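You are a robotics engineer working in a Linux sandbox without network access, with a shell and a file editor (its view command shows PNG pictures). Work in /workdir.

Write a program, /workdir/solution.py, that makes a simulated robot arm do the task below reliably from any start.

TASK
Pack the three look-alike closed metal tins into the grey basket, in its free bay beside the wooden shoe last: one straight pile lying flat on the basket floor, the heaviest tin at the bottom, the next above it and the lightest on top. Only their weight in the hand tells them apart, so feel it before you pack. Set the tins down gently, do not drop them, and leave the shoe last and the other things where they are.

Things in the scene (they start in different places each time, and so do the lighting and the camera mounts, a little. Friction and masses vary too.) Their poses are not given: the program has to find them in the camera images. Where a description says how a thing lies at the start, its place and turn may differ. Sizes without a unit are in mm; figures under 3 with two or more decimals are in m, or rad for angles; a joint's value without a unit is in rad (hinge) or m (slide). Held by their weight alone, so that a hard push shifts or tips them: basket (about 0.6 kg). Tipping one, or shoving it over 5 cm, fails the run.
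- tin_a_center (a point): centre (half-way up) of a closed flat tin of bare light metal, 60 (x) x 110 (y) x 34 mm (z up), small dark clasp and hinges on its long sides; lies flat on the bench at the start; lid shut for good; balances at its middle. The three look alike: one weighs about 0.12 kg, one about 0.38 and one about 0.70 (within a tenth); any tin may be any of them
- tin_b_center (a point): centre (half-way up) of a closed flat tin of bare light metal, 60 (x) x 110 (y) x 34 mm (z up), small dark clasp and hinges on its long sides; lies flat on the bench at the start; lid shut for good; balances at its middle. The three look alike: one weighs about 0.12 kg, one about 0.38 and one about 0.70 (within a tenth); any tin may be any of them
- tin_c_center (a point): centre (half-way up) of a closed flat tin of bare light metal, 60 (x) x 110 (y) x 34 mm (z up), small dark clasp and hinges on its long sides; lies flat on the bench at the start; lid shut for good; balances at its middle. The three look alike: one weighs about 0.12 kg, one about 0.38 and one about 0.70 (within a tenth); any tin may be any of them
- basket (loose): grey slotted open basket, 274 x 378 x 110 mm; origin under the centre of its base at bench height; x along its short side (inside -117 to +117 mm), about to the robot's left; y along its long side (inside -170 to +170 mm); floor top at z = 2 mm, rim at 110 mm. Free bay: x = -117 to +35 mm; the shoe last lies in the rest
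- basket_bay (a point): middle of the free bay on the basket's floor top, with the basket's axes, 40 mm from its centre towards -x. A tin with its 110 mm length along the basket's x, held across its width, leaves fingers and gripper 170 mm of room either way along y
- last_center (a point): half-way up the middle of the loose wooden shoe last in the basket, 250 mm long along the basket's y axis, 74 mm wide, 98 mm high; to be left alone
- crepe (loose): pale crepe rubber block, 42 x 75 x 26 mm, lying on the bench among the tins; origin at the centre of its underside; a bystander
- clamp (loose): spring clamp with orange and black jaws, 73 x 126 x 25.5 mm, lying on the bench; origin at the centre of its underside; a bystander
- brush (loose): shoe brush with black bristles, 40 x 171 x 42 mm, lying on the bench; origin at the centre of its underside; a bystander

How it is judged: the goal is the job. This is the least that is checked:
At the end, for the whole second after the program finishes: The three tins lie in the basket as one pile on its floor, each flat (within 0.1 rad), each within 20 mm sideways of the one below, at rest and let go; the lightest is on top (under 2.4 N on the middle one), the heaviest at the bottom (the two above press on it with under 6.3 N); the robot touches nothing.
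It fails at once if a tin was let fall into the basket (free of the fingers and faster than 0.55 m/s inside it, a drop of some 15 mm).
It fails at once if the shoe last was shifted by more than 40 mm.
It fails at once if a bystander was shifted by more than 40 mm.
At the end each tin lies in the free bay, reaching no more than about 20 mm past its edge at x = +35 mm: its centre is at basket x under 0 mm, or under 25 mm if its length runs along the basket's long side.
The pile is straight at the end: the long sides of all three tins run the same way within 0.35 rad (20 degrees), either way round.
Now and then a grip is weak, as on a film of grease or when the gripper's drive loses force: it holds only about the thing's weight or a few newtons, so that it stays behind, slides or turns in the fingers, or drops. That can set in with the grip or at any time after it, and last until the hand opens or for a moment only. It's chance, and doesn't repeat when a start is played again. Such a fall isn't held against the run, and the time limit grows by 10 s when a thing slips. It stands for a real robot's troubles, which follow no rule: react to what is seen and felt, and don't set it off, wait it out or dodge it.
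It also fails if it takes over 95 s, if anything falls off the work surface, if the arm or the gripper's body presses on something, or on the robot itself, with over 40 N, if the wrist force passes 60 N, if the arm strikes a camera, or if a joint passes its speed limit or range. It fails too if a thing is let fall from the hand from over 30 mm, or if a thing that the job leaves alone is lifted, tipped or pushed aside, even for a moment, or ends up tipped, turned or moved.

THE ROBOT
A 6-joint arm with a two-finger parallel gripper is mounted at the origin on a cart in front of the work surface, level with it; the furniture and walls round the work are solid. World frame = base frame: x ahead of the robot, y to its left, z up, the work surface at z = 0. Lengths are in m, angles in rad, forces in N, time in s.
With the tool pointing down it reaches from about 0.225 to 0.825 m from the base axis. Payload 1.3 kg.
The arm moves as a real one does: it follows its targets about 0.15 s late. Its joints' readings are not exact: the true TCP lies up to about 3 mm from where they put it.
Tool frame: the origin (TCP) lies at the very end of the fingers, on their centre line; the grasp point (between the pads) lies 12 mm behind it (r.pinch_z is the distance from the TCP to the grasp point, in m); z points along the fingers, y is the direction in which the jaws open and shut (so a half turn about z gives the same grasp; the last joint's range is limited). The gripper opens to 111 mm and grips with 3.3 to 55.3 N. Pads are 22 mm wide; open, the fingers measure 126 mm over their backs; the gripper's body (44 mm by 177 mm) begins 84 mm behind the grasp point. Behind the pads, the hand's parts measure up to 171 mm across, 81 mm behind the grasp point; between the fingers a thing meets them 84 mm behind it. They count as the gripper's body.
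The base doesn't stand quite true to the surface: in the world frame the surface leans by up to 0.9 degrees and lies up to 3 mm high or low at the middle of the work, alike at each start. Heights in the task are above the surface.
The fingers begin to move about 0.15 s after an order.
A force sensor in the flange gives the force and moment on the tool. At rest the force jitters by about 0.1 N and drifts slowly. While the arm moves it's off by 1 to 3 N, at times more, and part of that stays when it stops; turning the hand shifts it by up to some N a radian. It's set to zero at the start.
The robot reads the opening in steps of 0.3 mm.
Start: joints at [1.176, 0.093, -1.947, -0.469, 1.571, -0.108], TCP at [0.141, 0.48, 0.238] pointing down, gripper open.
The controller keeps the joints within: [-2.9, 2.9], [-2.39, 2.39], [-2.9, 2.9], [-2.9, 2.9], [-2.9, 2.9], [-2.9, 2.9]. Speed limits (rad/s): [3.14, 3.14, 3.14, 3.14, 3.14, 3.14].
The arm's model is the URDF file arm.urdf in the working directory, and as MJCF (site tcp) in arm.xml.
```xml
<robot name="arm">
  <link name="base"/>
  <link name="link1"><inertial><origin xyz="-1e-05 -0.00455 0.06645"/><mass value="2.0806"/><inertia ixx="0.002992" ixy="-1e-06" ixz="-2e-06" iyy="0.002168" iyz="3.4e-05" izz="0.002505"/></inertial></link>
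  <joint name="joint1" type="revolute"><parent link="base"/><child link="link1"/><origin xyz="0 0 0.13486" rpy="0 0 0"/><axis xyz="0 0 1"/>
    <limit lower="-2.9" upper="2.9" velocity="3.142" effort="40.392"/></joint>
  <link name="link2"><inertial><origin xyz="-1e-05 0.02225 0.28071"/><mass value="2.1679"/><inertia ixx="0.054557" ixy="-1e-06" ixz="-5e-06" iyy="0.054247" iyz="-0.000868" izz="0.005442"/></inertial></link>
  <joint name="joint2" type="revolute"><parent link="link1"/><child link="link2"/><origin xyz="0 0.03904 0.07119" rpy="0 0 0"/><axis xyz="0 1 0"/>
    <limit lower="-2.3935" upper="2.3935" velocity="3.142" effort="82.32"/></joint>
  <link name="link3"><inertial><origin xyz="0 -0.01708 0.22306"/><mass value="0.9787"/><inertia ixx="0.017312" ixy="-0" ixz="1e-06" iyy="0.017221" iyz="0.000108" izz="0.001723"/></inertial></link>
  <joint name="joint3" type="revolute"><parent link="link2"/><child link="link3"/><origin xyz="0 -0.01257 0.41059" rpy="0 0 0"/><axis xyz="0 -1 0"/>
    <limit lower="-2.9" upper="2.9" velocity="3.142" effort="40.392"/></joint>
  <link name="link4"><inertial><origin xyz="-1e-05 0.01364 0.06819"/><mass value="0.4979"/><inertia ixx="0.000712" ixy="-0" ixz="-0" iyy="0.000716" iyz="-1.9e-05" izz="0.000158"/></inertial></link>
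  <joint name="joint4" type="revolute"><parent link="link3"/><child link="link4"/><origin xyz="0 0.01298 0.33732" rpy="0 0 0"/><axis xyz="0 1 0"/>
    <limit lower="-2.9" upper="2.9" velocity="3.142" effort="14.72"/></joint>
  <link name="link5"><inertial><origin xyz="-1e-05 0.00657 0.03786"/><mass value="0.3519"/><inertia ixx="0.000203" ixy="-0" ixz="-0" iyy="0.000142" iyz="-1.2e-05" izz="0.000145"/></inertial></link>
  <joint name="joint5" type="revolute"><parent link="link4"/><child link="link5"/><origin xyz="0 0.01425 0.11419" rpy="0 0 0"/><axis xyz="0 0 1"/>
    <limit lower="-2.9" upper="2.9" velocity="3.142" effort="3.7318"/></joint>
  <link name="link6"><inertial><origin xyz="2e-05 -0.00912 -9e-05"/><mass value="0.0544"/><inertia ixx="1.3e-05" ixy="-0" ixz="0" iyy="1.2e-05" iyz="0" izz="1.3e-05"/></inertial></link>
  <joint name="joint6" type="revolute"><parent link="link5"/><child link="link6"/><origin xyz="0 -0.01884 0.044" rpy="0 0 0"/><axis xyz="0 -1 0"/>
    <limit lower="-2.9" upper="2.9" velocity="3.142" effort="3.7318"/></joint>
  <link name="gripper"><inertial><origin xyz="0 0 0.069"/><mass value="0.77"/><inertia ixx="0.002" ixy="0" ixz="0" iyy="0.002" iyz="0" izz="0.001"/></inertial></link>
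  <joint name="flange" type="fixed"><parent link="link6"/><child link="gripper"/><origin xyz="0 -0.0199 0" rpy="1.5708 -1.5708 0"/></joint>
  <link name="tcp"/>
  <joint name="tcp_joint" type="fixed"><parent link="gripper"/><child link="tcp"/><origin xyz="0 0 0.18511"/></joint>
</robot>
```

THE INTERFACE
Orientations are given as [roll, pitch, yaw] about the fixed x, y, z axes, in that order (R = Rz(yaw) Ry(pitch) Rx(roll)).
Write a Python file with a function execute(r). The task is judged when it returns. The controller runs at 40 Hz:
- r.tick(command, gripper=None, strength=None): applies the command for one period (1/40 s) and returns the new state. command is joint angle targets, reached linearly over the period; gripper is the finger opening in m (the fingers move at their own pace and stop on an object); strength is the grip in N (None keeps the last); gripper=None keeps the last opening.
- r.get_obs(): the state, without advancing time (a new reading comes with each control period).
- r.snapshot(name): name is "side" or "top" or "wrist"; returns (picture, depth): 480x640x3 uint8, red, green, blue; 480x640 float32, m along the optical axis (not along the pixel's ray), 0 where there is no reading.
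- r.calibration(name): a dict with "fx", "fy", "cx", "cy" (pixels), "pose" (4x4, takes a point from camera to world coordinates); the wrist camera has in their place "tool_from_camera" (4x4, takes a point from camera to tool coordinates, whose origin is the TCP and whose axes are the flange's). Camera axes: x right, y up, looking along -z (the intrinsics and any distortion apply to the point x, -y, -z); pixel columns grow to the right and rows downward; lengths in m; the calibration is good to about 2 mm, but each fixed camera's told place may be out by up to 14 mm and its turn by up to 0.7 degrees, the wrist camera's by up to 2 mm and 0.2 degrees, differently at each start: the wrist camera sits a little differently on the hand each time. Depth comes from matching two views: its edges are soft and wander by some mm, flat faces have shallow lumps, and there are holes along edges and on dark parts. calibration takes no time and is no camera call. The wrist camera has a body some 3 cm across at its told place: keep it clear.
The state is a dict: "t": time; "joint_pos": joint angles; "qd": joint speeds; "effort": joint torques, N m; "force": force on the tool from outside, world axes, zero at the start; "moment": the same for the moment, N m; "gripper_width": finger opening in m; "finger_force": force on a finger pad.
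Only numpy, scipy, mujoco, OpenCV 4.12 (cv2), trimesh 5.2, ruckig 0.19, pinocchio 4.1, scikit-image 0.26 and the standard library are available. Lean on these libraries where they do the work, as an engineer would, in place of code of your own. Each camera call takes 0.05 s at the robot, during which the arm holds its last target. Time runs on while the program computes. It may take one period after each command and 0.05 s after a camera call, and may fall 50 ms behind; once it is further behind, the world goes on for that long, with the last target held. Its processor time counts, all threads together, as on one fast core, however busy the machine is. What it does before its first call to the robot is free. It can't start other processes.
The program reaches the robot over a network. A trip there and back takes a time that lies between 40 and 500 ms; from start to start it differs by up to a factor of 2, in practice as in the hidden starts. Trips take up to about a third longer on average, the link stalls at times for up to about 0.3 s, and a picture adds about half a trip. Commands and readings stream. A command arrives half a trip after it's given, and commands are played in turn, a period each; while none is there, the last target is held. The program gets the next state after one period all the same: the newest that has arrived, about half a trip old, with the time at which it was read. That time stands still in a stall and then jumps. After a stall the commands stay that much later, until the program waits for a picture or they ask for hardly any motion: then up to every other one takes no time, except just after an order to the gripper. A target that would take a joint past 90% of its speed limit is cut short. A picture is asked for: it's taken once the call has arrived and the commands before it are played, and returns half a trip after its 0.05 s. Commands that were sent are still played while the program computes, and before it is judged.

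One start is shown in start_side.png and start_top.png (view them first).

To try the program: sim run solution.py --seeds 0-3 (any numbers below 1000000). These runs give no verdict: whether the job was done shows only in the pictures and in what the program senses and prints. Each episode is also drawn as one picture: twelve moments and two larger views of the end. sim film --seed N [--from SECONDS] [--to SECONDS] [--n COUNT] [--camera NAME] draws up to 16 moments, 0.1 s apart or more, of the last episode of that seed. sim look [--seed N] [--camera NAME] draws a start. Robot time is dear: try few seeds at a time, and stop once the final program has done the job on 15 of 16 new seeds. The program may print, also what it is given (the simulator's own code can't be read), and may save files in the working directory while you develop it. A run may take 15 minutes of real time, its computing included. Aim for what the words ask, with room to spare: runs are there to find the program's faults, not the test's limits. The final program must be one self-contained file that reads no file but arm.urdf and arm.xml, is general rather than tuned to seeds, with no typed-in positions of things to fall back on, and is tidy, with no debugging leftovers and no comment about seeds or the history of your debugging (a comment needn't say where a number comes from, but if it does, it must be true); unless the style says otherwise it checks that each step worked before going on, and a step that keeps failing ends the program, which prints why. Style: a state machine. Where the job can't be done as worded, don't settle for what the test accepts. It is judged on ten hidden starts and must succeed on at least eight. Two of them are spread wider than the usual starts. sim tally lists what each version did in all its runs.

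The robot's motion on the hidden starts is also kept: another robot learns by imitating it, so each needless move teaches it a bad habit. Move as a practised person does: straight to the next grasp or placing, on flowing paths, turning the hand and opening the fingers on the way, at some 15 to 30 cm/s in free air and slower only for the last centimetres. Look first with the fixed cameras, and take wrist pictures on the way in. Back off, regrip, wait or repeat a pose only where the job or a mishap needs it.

```bash
cd /workdir; ls -la; cat arm.xml; sim --help; nproc
```

View /workdir/start_side.png

View /workdir/start_top.png

```text
total 784
drwxr-xr-x  3 agent agent   4096 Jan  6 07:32 .
drwxr-xr-x 23 root  root    4096 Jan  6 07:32 ..
-rw-r--r--  1 agent agent   3042 Jan  1  1970 arm.urdf
-rw-r--r--  1 agent agent   2086 Jan  1  1970 arm.xml
drwxr-xr-x  2 agent agent   4096 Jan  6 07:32 pics
-rw-r--r--  1 agent agent 371420 Jan  1  1970 start_side.png
-rw-r--r--  1 agent agent 406869 Jan  1  1970 start_top.png
<mujoco model="arm">
  <compiler angle="radian" eulerseq="XYZ"/>
  <worldbody>
    <body name="link1" pos="0 0 0.13486" euler="0 0 0">
      <joint name="joint1" axis="0 0 1" range="-2.9 2.9" armature="0.194"/>
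      <inertial pos="-1e-05 -0.00455 0.06645" mass="2.0806" fullinertia="0.002992 0.002168 0.002505 -1e-06 -2e-06 3.4e-05"/>
      <body name="link2" pos="0 0.03904 0.07119" euler="0 0 0">
        <joint name="joint2" axis="0 1 0" range="-2.3935 2.3935" armature="0.366"/>
        <inertial pos="-1e-05 0.02225 0.28071" mass="2.1679" fullinertia="0.054557 0.054247 0.005442 -1e-06 -5e-06 -0.000868"/>
        <body name="link3" pos="0 -0.01257 0.41059" euler="0 0 0">
          <joint name="joint3" axis="0 -1 0" range="-2.9 2.9" armature="0.109"/>
          <inertial pos="0 -0.01708 0.22306" mass="0.9787" fullinertia="0.017312 0.017221 0.001723 -0 1e-06 0.000108"/>
          <body name="link4" pos="0 0.01298 0.33732" euler="0 0 0">
            <joint name="joint4" axis="0 1 0" range="-2.9 2.9" armature="0.0262"/>
            <inertial pos="-1e-05 0.01364 0.06819" mass="0.4979" fullinertia="0.000712 0.000716 0.000158 -0 -0 -1.9e-05"/>
            <body name="link5" pos="0 0.01425 0.11419" euler="0 0 0">
              <joint name="joint5" axis="0 0 1" range="-2.9 2.9" armature="0.00687"/>
              <inertial pos="-1e-05 0.00657 0.03786" mass="0.3519" fullinertia="0.000203 0.000142 0.000145 -0 -0 -1.2e-05"/>
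              <body name="link6" pos="0 -0.01884 0.044" euler="0 0 0">
                <joint name="joint6" axis="0 -1 0" range="-2.9 2.9" armature="0.00334"/>
                <inertial pos="2e-05 -0.00912 -9e-05" mass="0.0544" fullinertia="1.3e-05 1.2e-05 1.3e-05 -0 0 0"/>
                <body name="gripper" pos="0 -0.0199 0" euler="1.5708 -1.5708 0">
                  <inertial pos="0 0 0.069" mass="0.77" diaginertia="0.002 0.002 0.001"/>
                  <site name="tcp" pos="0 0 0.18511"/>
                </body>
              </body>
            </body>
          </body>
        </body>
      </body>
    </body>
  </worldbody>
</mujoco>usage: sim [-h] {run,look,film,tally} ...

positional arguments:
  {run,look,film,tally}

options:
  -h, --help            show this help message and exit
4
```

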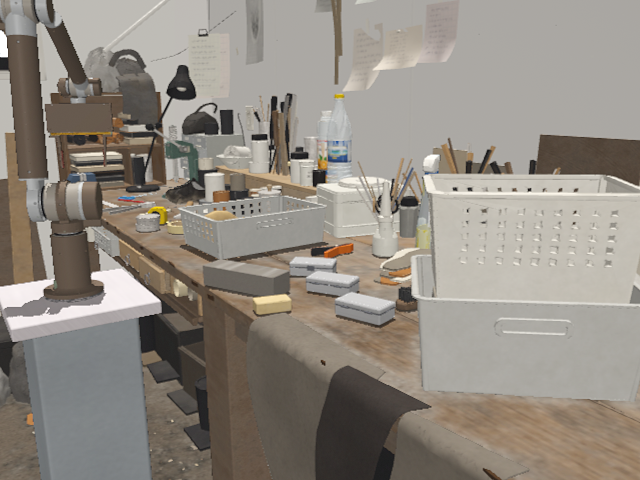

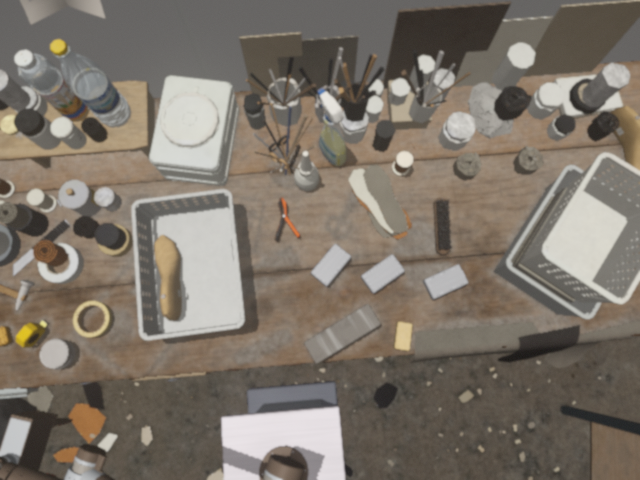

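```bash
cd /workdir; for c in run look film tally; do sim $c --help; done; ls pics; python3 -c "import matplotlib" ; for s in 1 2 3 4 5 6; do sim look --seed $s --camera top; done; ls pics
```

```text
usage: sim run [-h] [--seeds SEEDS] [--film] program

positional arguments:
  program

options:
  -h, --help     show this help message and exit
  --seeds SEEDS
  --film
usage: sim look [-h] [--seed SEED] [--camera CAMERA]

options:
  -h, --help       show this help message and exit
  --seed SEED
  --camera CAMERA
usage: sim film [-h] [--seed SEED] [--from START] [--to STOP] [--n N]
                [--camera CAMERA]

options:
  -h, --help       show this help message and exit
  --seed SEED
  --from START
  --to STOP
  --n N
  --camera CAMERA
usage: sim tally [-h] [program]

positional arguments:
  program

options:
  -h, --help  show this help message and exit
picture: /workdir/pics/look_1.png
picture: /workdir/pics/look_2.png
picture: /workdir/pics/look_3.png
picture: /workdir/pics/look_4.png
picture: /workdir/pics/look_5.png
picture: /workdir/pics/look_6.png
look_1.png
look_2.png
look_3.png
look_4.png
look_5.png
look_6.png
Traceback (most recent call last):
  File "<string>", line 1, in <module>
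    import matplotlib
ModuleNotFoundError: No module named 'matplotlib'
```

```bash
cd /workdir; python3 -c "
import cv2,numpy as np
I=[cv2.imread(f'pics/look_{i}.png') for i in range(1,7)]
print(I[0].shape)
cv2.imwrite('m.png',np.vstack([np.hstack(I[:3]),np.hstack(I[3:])]))"
cat > probe.py <<'E'
import numpy as np, pickle, time
def execute(r):
    d={}
    d['o0']=r.get_obs()
    for n in ['top','side','wrist']:
        d[n]=r.snapshot(n); d[n+'_c']=r.calibration(n); print(n,r.get_obs()['t'])
    print(d['o0'],r.pinch_z,[a for a in dir(r) if a[0]!='_'])
    print(d['top_c'],d['side_c'],d['wrist_c'])
    pickle.dump(d,open('data/p_%d.pkl'%int(time.time()*1000),'wb'))
E
mkdir -p data; sim run probe.py --seeds 0-5; ls data
```

View /workdir/m.png

```text
(480, 640, 3)
seed 0: ran (1.82 s, 0.07 s of it while the program computed)
  peaks (forces smoothed over 0.04 s; joint_speed as a share of its limit): {'wrist_N': 0.06, 'joint_speed': 0.0}
  printed:
    top 0.1917
    side 0.3583
    wrist 0.4833
    {'t': 0.0, 'joint_pos': array([ 1.1733233 ,  0.09282234, -1.95406524, -0.45968243,  1.57293366,
           -0.10763742]), 'qd': array([ 1.45711028e-04, -7.98982508e-04, -4.40157807e-04, -4.67962766e-04,
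           -9.86320655e-04, -1.77895762e-05]), 'effort': array([ 3.81025204e-02, -1.65196393e+01,  7.93806379e+00, -1.57724690e+00,
           -2.05523882e-03,  2.26629540e-03]), 'force': array([0., 0., 0.]), 'moment': array([-3.47422843e-05, -4.88835040e-04,  2.95701399e-04]), 'finger_force': 0.0, 'gripper_width': 0.111088} 0.0115 ['Unreachable', 'calibration', 'get_obs', 'pinch_z', 'snapshot', 'tick']
    {'fx': 493.8645587509931, 'fy': 493.8645587509931, 'cx': 315.4364515665915, 'cy': 242.4141649970425, 'pose': array([[-0.00309647,  0.98228705, -0.1873568 ,  0.34398325],
           [-0.99998734, -0.00378453, -0.00331482, -0.10383908],
           [-0.00396516,  0.18734417,  0.98228633,  1.39912064],
           [ 0.        ,  0.        ,  0.        ,  1.        ]])} {'fx': 614.8423932379101, 'fy': 614.8423932379101, 'cx': 320.0847161319096, 'cy': 241.27670965322966, 'pose': array([[ 0.8388326 ,  0.14789848, -0.52391402, -0.26601096],
           [-0.54364829,  0.17738061, -0.8203552 , -1.44532566],
           [-0.0283971 ,  0.97296565,  0.2291974 ,  0.42497822],
           [ 0.        ,  0.        ,  0.        ,  1.        ]])} {'fx': 429.1262791815138, 'fy': 429.1262791815138, 'cx': 312.31287020810413, 'cy': 234.45111328369921, 'tool_from_camera': array([[ 1.65914623e-04,  9.59018700e-01,  2.83342737e-01,
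             8.06203997e-02],
           [ 9.99999657e-01, -3.88982428e-04,  7.31011702e-04,
             2.04660903e-02],
           [ 8.11269238e-04,  2.83342518e-01, -9.59018435e-01,
            -1.64512688e-01],
           [ 0.00000000e+00,  0.00000000e+00,  0.00000000e+00,
             1.00000000e+00]])}
seed 1: ran (1.84 s, 0.1 s of it while the program computed)
  peaks (forces smoothed over 0.04 s; joint_speed as a share of its limit): {'wrist_N': 0.06, 'joint_speed': 0.0}
  printed:
    top 0.2083
    side 0.35
    wrist 0.5083
    {'t': 0.0, 'joint_pos': array([ 1.17333   ,  0.09282848, -1.95407458, -0.45968909,  1.57293555,
           -0.10761971]), 'qd': array([-0.00031491, -0.00047428, -0.00034192, -0.00021846,  0.00029545,
            0.00056341]), 'effort': array([ 3.93316442e-02, -1.65270718e+01,  7.94086908e+00, -1.57640516e+00,
            4.20810259e-03,  5.27731259e-03]), 'force': array([0., 0., 0.]), 'moment': array([0.00566588, 0.00377703, 0.00213496]), 'finger_force': 0.0, 'gripper_width': 0.111088} 0.0115 ['Unreachable', 'calibration', 'get_obs', 'pinch_z', 'snapshot', 'tick']
    {'fx': 493.8645587509931, 'fy': 493.8645587509931, 'cx': 315.4364515665915, 'cy': 242.4141649970425, 'pose': array([[-0.01876463,  0.98616074, -0.1647267 ,  0.33391206],
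           [-0.99979451, -0.01977158, -0.00447517, -0.11144881],
           [-0.00767014,  0.16460887,  0.9863291 ,  1.38819868],
           [ 0.        ,  0.        ,  0.        ,  1.        ]])} {'fx': 614.8423932379101, 'fy': 614.8423932379101, 'cx': 320.0847161319096, 'cy': 241.27670965322966, 'pose': array([[ 0.84113485,  0.14864345, -0.5199974 , -0.2483096 ],
           [-0.54070875,  0.21115947, -0.8142762 , -1.44130142],
           [-0.01123444,  0.96608323,  0.2579864 ,  0.44924147],
           [ 0.        ,  0.        ,  0.        ,  1.        ]])} {'fx': 429.1262791815138, 'fy': 429.1262791815138, 'cx': 312.31287020810413, 'cy': 234.45111328369921, 'tool_from_camera': array([[ 1.65914623e-04,  9.59018700e-01,  2.83342737e-01,
             8.06204891e-02],
           [ 9.99999657e-01, -3.88982428e-04,  7.31011702e-04,
             2.04648868e-02],
           [ 8.11269238e-04,  2.83342518e-01, -9.59018435e-01,
            -1.64511778e-01],
           [ 0.00000000e+00,  0.00000000e+00,  0.00000000e+00,
             1.00000000e+00]])}
seed 2: ran (1.8 s)
  peaks (forces smoothed over 0.04 s; joint_speed as a share of its limit): {'wrist_N': 0.06, 'joint_speed': 0.0}
  printed:
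    top 0.2167
    side 0.3333
    wrist 0.475
    {'t': 0.0, 'joint_pos': array([ 1.17333901,  0.09282871, -1.95407027, -0.45968305,  1.57292827,
           -0.10761434]), 'qd': array([-3.97975746e-04, -8.90153732e-04,  6.50471105e-04,  4.95904880e-05,
           -2.73079850e-05, -5.07574398e-04]), 'effort': array([ 3.81228821e-02, -1.65320680e+01,  7.93784229e+00, -1.57735989e+00,
           -1.54093446e-03, -4.08374835e-03]), 'force': array([0., 0., 0.]), 'moment': array([-8.69776261e-05,  8.23128008e-04,  6.20715441e-04]), 'finger_force': 0.0, 'gripper_width': 0.111088} 0.0115 ['Unreachable', 'calibration', 'get_obs', 'pinch_z', 'snapshot', 'tick']
    {'fx': 493.8645587509931, 'fy': 493.8645587509931, 'cx': 315.4364515665915, 'cy': 242.4141649970425, 'pose': array([[-0.03019173,  0.98191242, -0.18691298,  0.32703473],
           [-0.99941684, -0.03263962, -0.01003211, -0.12301093],
           [-0.01595142,  0.18650109,  0.98232525,  1.42591219],
           [ 0.        ,  0.        ,  0.        ,  1.        ]])} {'fx': 614.8423932379101, 'fy': 614.8423932379101, 'cx': 320.0847161319096, 'cy': 241.27670965322966, 'pose': array([[ 0.84660382,  0.1313208 , -0.51576818, -0.24100234],
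           [-0.53197356,  0.17909045, -0.82760543, -1.44140616],
           [-0.01631265,  0.97502895,  0.22147786,  0.44577425],
           [ 0.        ,  0.        ,  0.        ,  1.        ]])} {'fx': 429.1262791815138, 'fy': 429.1262791815138, 'cx': 312.31287020810413, 'cy': 234.45111328369921, 'tool_from_camera': array([[ 1.65914623e-04,  9.59018700e-01,  2.83342737e-01,
             8.06209820e-02],
           [ 9.99999657e-01, -3.88982428e-04,  7.31011702e-04,
             2.04636019e-02],
           [ 8.11269238e-04,  2.83342518e-01, -9.59018435e-01,
            -1.64510768e-01],
           [ 0.00000000e+00,  0.00000000e+00,  0.00000000e+00,
             1.00000000e+00]])}
seed 3: ran (1.72 s, 0.07 s of it while the program computed)
  peaks (forces smoothed over 0.04 s; joint_speed as a share of its limit): {'wrist_N': 0.06, 'joint_speed': 0.0}
  printed:
    top 0.1667
    side 0.2833
    wrist 0.4083
    {'t': 0.0, 'joint_pos': array([ 1.17333251,  0.0928275 , -1.95407696, -0.45968381,  1.57294456,
           -0.10762324]), 'qd': array([-0.00050767, -0.00025889,  0.00029979,  0.00018218, -0.0005625 ,
           -0.00035115]), 'effort': array([ 3.33789644e-02, -1.65404622e+01,  7.93656537e+00, -1.57100096e+00,
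            1.13372858e-03, -8.13726130e-04]), 'force': array([0., 0., 0.]), 'moment': array([-0.00446043,  0.00069863,  0.0034003 ]), 'finger_force': 0.0, 'gripper_width': 0.111088} 0.0115 ['Unreachable', 'calibration', 'get_obs', 'pinch_z', 'snapshot', 'tick']
    {'fx': 493.8645587509931, 'fy': 493.8645587509931, 'cx': 315.4364515665915, 'cy': 242.4141649970425, 'pose': array([[-0.01200971,  0.9851507 , -0.1712713 ,  0.34138315],
           [-0.99991086, -0.01283155, -0.00369225, -0.12290123],
           [-0.0058351 ,  0.17121169,  0.98521699,  1.41920358],
           [ 0.        ,  0.        ,  0.        ,  1.        ]])} {'fx': 614.8423932379101, 'fy': 614.8423932379101, 'cx': 320.0847161319096, 'cy': 241.27670965322966, 'pose': array([[ 0.84437716,  0.10337497, -0.5256813 , -0.26665632],
           [-0.53456704,  0.22771348, -0.81387017, -1.44027974],
           [ 0.03557092,  0.96822528,  0.24753691,  0.44376384],
           [ 0.        ,  0.        ,  0.        ,  1.        ]])} {'fx': 429.1262791815138, 'fy': 429.1262791815138, 'cx': 312.31287020810413, 'cy': 234.45111328369921, 'tool_from_camera': array([[ 1.65914623e-04,  9.59018700e-01,  2.83342737e-01,
             8.06209327e-02],
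           [ 9.99999657e-01, -3.88982428e-04,  7.31011702e-04,
             2.04653874e-02],
           [ 8.11269238e-04,  2.83342518e-01, -9.59018435e-01,
            -1.64512105e-01],
           [ 0.00000000e+00,  0.00000000e+00,  0.00000000e+00,
             1.00000000e+00]])}
seed 4: ran (1.67 s)
  peaks (forces smoothed over 0.04 s; joint_speed as a share of its limit): {'wrist_N': 0.06, 'joint_speed': 0.0}
  printed:
    top 0.1
    side 0.2167
    wrist 0.35
    {'t': 0.0, 'joint_pos': array([ 1.17333157,  0.09282876, -1.95407216, -0.45967845,  1.57293695,
           -0.1076237 ]), 'qd': array([-2.60176260e-04, -4.33964311e-04,  3.74270949e-05, -4.88063731e-04,
           -7.38353619e-04,  1.40656711e-04]), 'effort': array([ 3.71344056e-02, -1.65364658e+01,  7.93653998e+00, -1.57511218e+00,
           -6.60988776e-03, -3.10255481e-03]), 'force': array([0., 0., 0.]), 'moment': array([ 0.00079125, -0.00147989,  0.00692517]), 'finger_force': 0.0, 'gripper_width': 0.111088} 0.0115 ['Unreachable', 'calibration', 'get_obs', 'pinch_z', 'snapshot', 'tick']
    {'fx': 493.8645587509931, 'fy': 493.8645587509931, 'cx': 315.4364515665915, 'cy': 242.4141649970425, 'pose': array([[-0.03773847,  0.98123854, -0.18906808,  0.33777236],
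           [-0.99927931, -0.03782966,  0.00312769, -0.1143649 ],
           [-0.00408337,  0.18904985,  0.981959  ,  1.38129998],
           [ 0.        ,  0.        ,  0.        ,  1.        ]])} {'fx': 614.8423932379101, 'fy': 614.8423932379101, 'cx': 320.0847161319096, 'cy': 241.27670965322966, 'pose': array([[ 0.84131112,  0.11392996, -0.52840851, -0.25966537],
           [-0.5402939 ,  0.20739303, -0.81551863, -1.44278969],
           [ 0.01667624,  0.97160079,  0.23603772,  0.44996967],
           [ 0.        ,  0.        ,  0.        ,  1.        ]])} {'fx': 429.1262791815138, 'fy': 429.1262791815138, 'cx': 312.31287020810413, 'cy': 234.45111328369921, 'tool_from_camera': array([[ 1.65914623e-04,  9.59018700e-01,  2.83342737e-01,
             8.06201749e-02],
           [ 9.99999657e-01, -3.88982428e-04,  7.31011702e-04,
             2.04647836e-02],
           [ 8.11269238e-04,  2.83342518e-01, -9.59018435e-01,
            -1.64511734e-01],
           [ 0.00000000e+00,  0.00000000e+00,  0.00000000e+00,
             1.00000000e+00]])}
seed 5: ran (1.96 s)
  peaks (forces smoothed over 0.04 s; joint_speed as a share of its limit): {'wrist_N': 0.06, 'joint_speed': 0.0}
  printed:
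    top 0.1167
    side 0.4667
    wrist 0.6083
    {'t': 0.0, 'joint_pos': array([ 1.17333302,  0.09282166, -1.9540739 , -0.45969402,  1.57293822,
           -0.10763211]), 'qd': array([-6.37831320e-06,  1.11288467e-04, -9.78510707e-05, -7.85253925e-04,
           -2.25625235e-04, -2.82626016e-05]), 'effort': array([ 3.76950513e-02, -1.65468540e+01,  7.93086284e+00, -1.57249976e+00,
           -8.13114680e-03,  2.63789799e-03]), 'force': array([0., 0., 0.]), 'moment': array([-0.00666472, -0.00234406, -0.00056859]), 'finger_force': 0.0, 'gripper_width': 0.111088} 0.0115 ['Unreachable', 'calibration', 'get_obs', 'pinch_z', 'snapshot', 'tick']
    {'fx': 493.8645587509931, 'fy': 493.8645587509931, 'cx': 315.4364515665915, 'cy': 242.4141649970425, 'pose': array([[-2.49814871e-02,  9.80284946e-01, -1.96003444e-01,
             3.14565873e-01],
           [-9.99673848e-01, -2.55363669e-02, -3.03957881e-04,
            -1.15810982e-01],
           [-5.30318120e-03,  1.95931924e-01,  9.80603160e-01,
             1.41355160e+00],
           [ 0.00000000e+00,  0.00000000e+00,  0.00000000e+00,
             1.00000000e+00]])} {'fx': 614.8423932379101, 'fy': 614.8423932379101, 'cx': 320.0847161319096, 'cy': 241.27670965322966, 'pose': array([[ 0.85533622,  0.1359109 , -0.49992818, -0.24171334],
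           [-0.51765881,  0.18561561, -0.83521027, -1.45222526],
           [-0.0207197 ,  0.97317782,  0.22911923,  0.43952764],
           [ 0.        ,  0.        ,  0.        ,  1.        ]])} {'fx': 429.1262791815138, 'fy': 429.1262791815138, 'cx': 312.31287020810413, 'cy': 234.45111328369921, 'tool_from_camera': array([[ 1.65914623e-04,  9.59018700e-01,  2.83342737e-01,
             8.06210276e-02],
           [ 9.99999657e-01, -3.88982428e-04,  7.31011702e-04,
             2.04643869e-02],
           [ 8.11269238e-04,  2.83342518e-01, -9.59018435e-01,
            -1.64511348e-01],
           [ 0.00000000e+00,  0.00000000e+00,  0.00000000e+00,
             1.00000000e+00]])}
6 run
p_1799220859254.pkl
p_1799220859304.pkl
p_1799220859893.pkl
p_1799220861118.pkl
p_1799220865900.pkl
p_1799220865943.pkl
```

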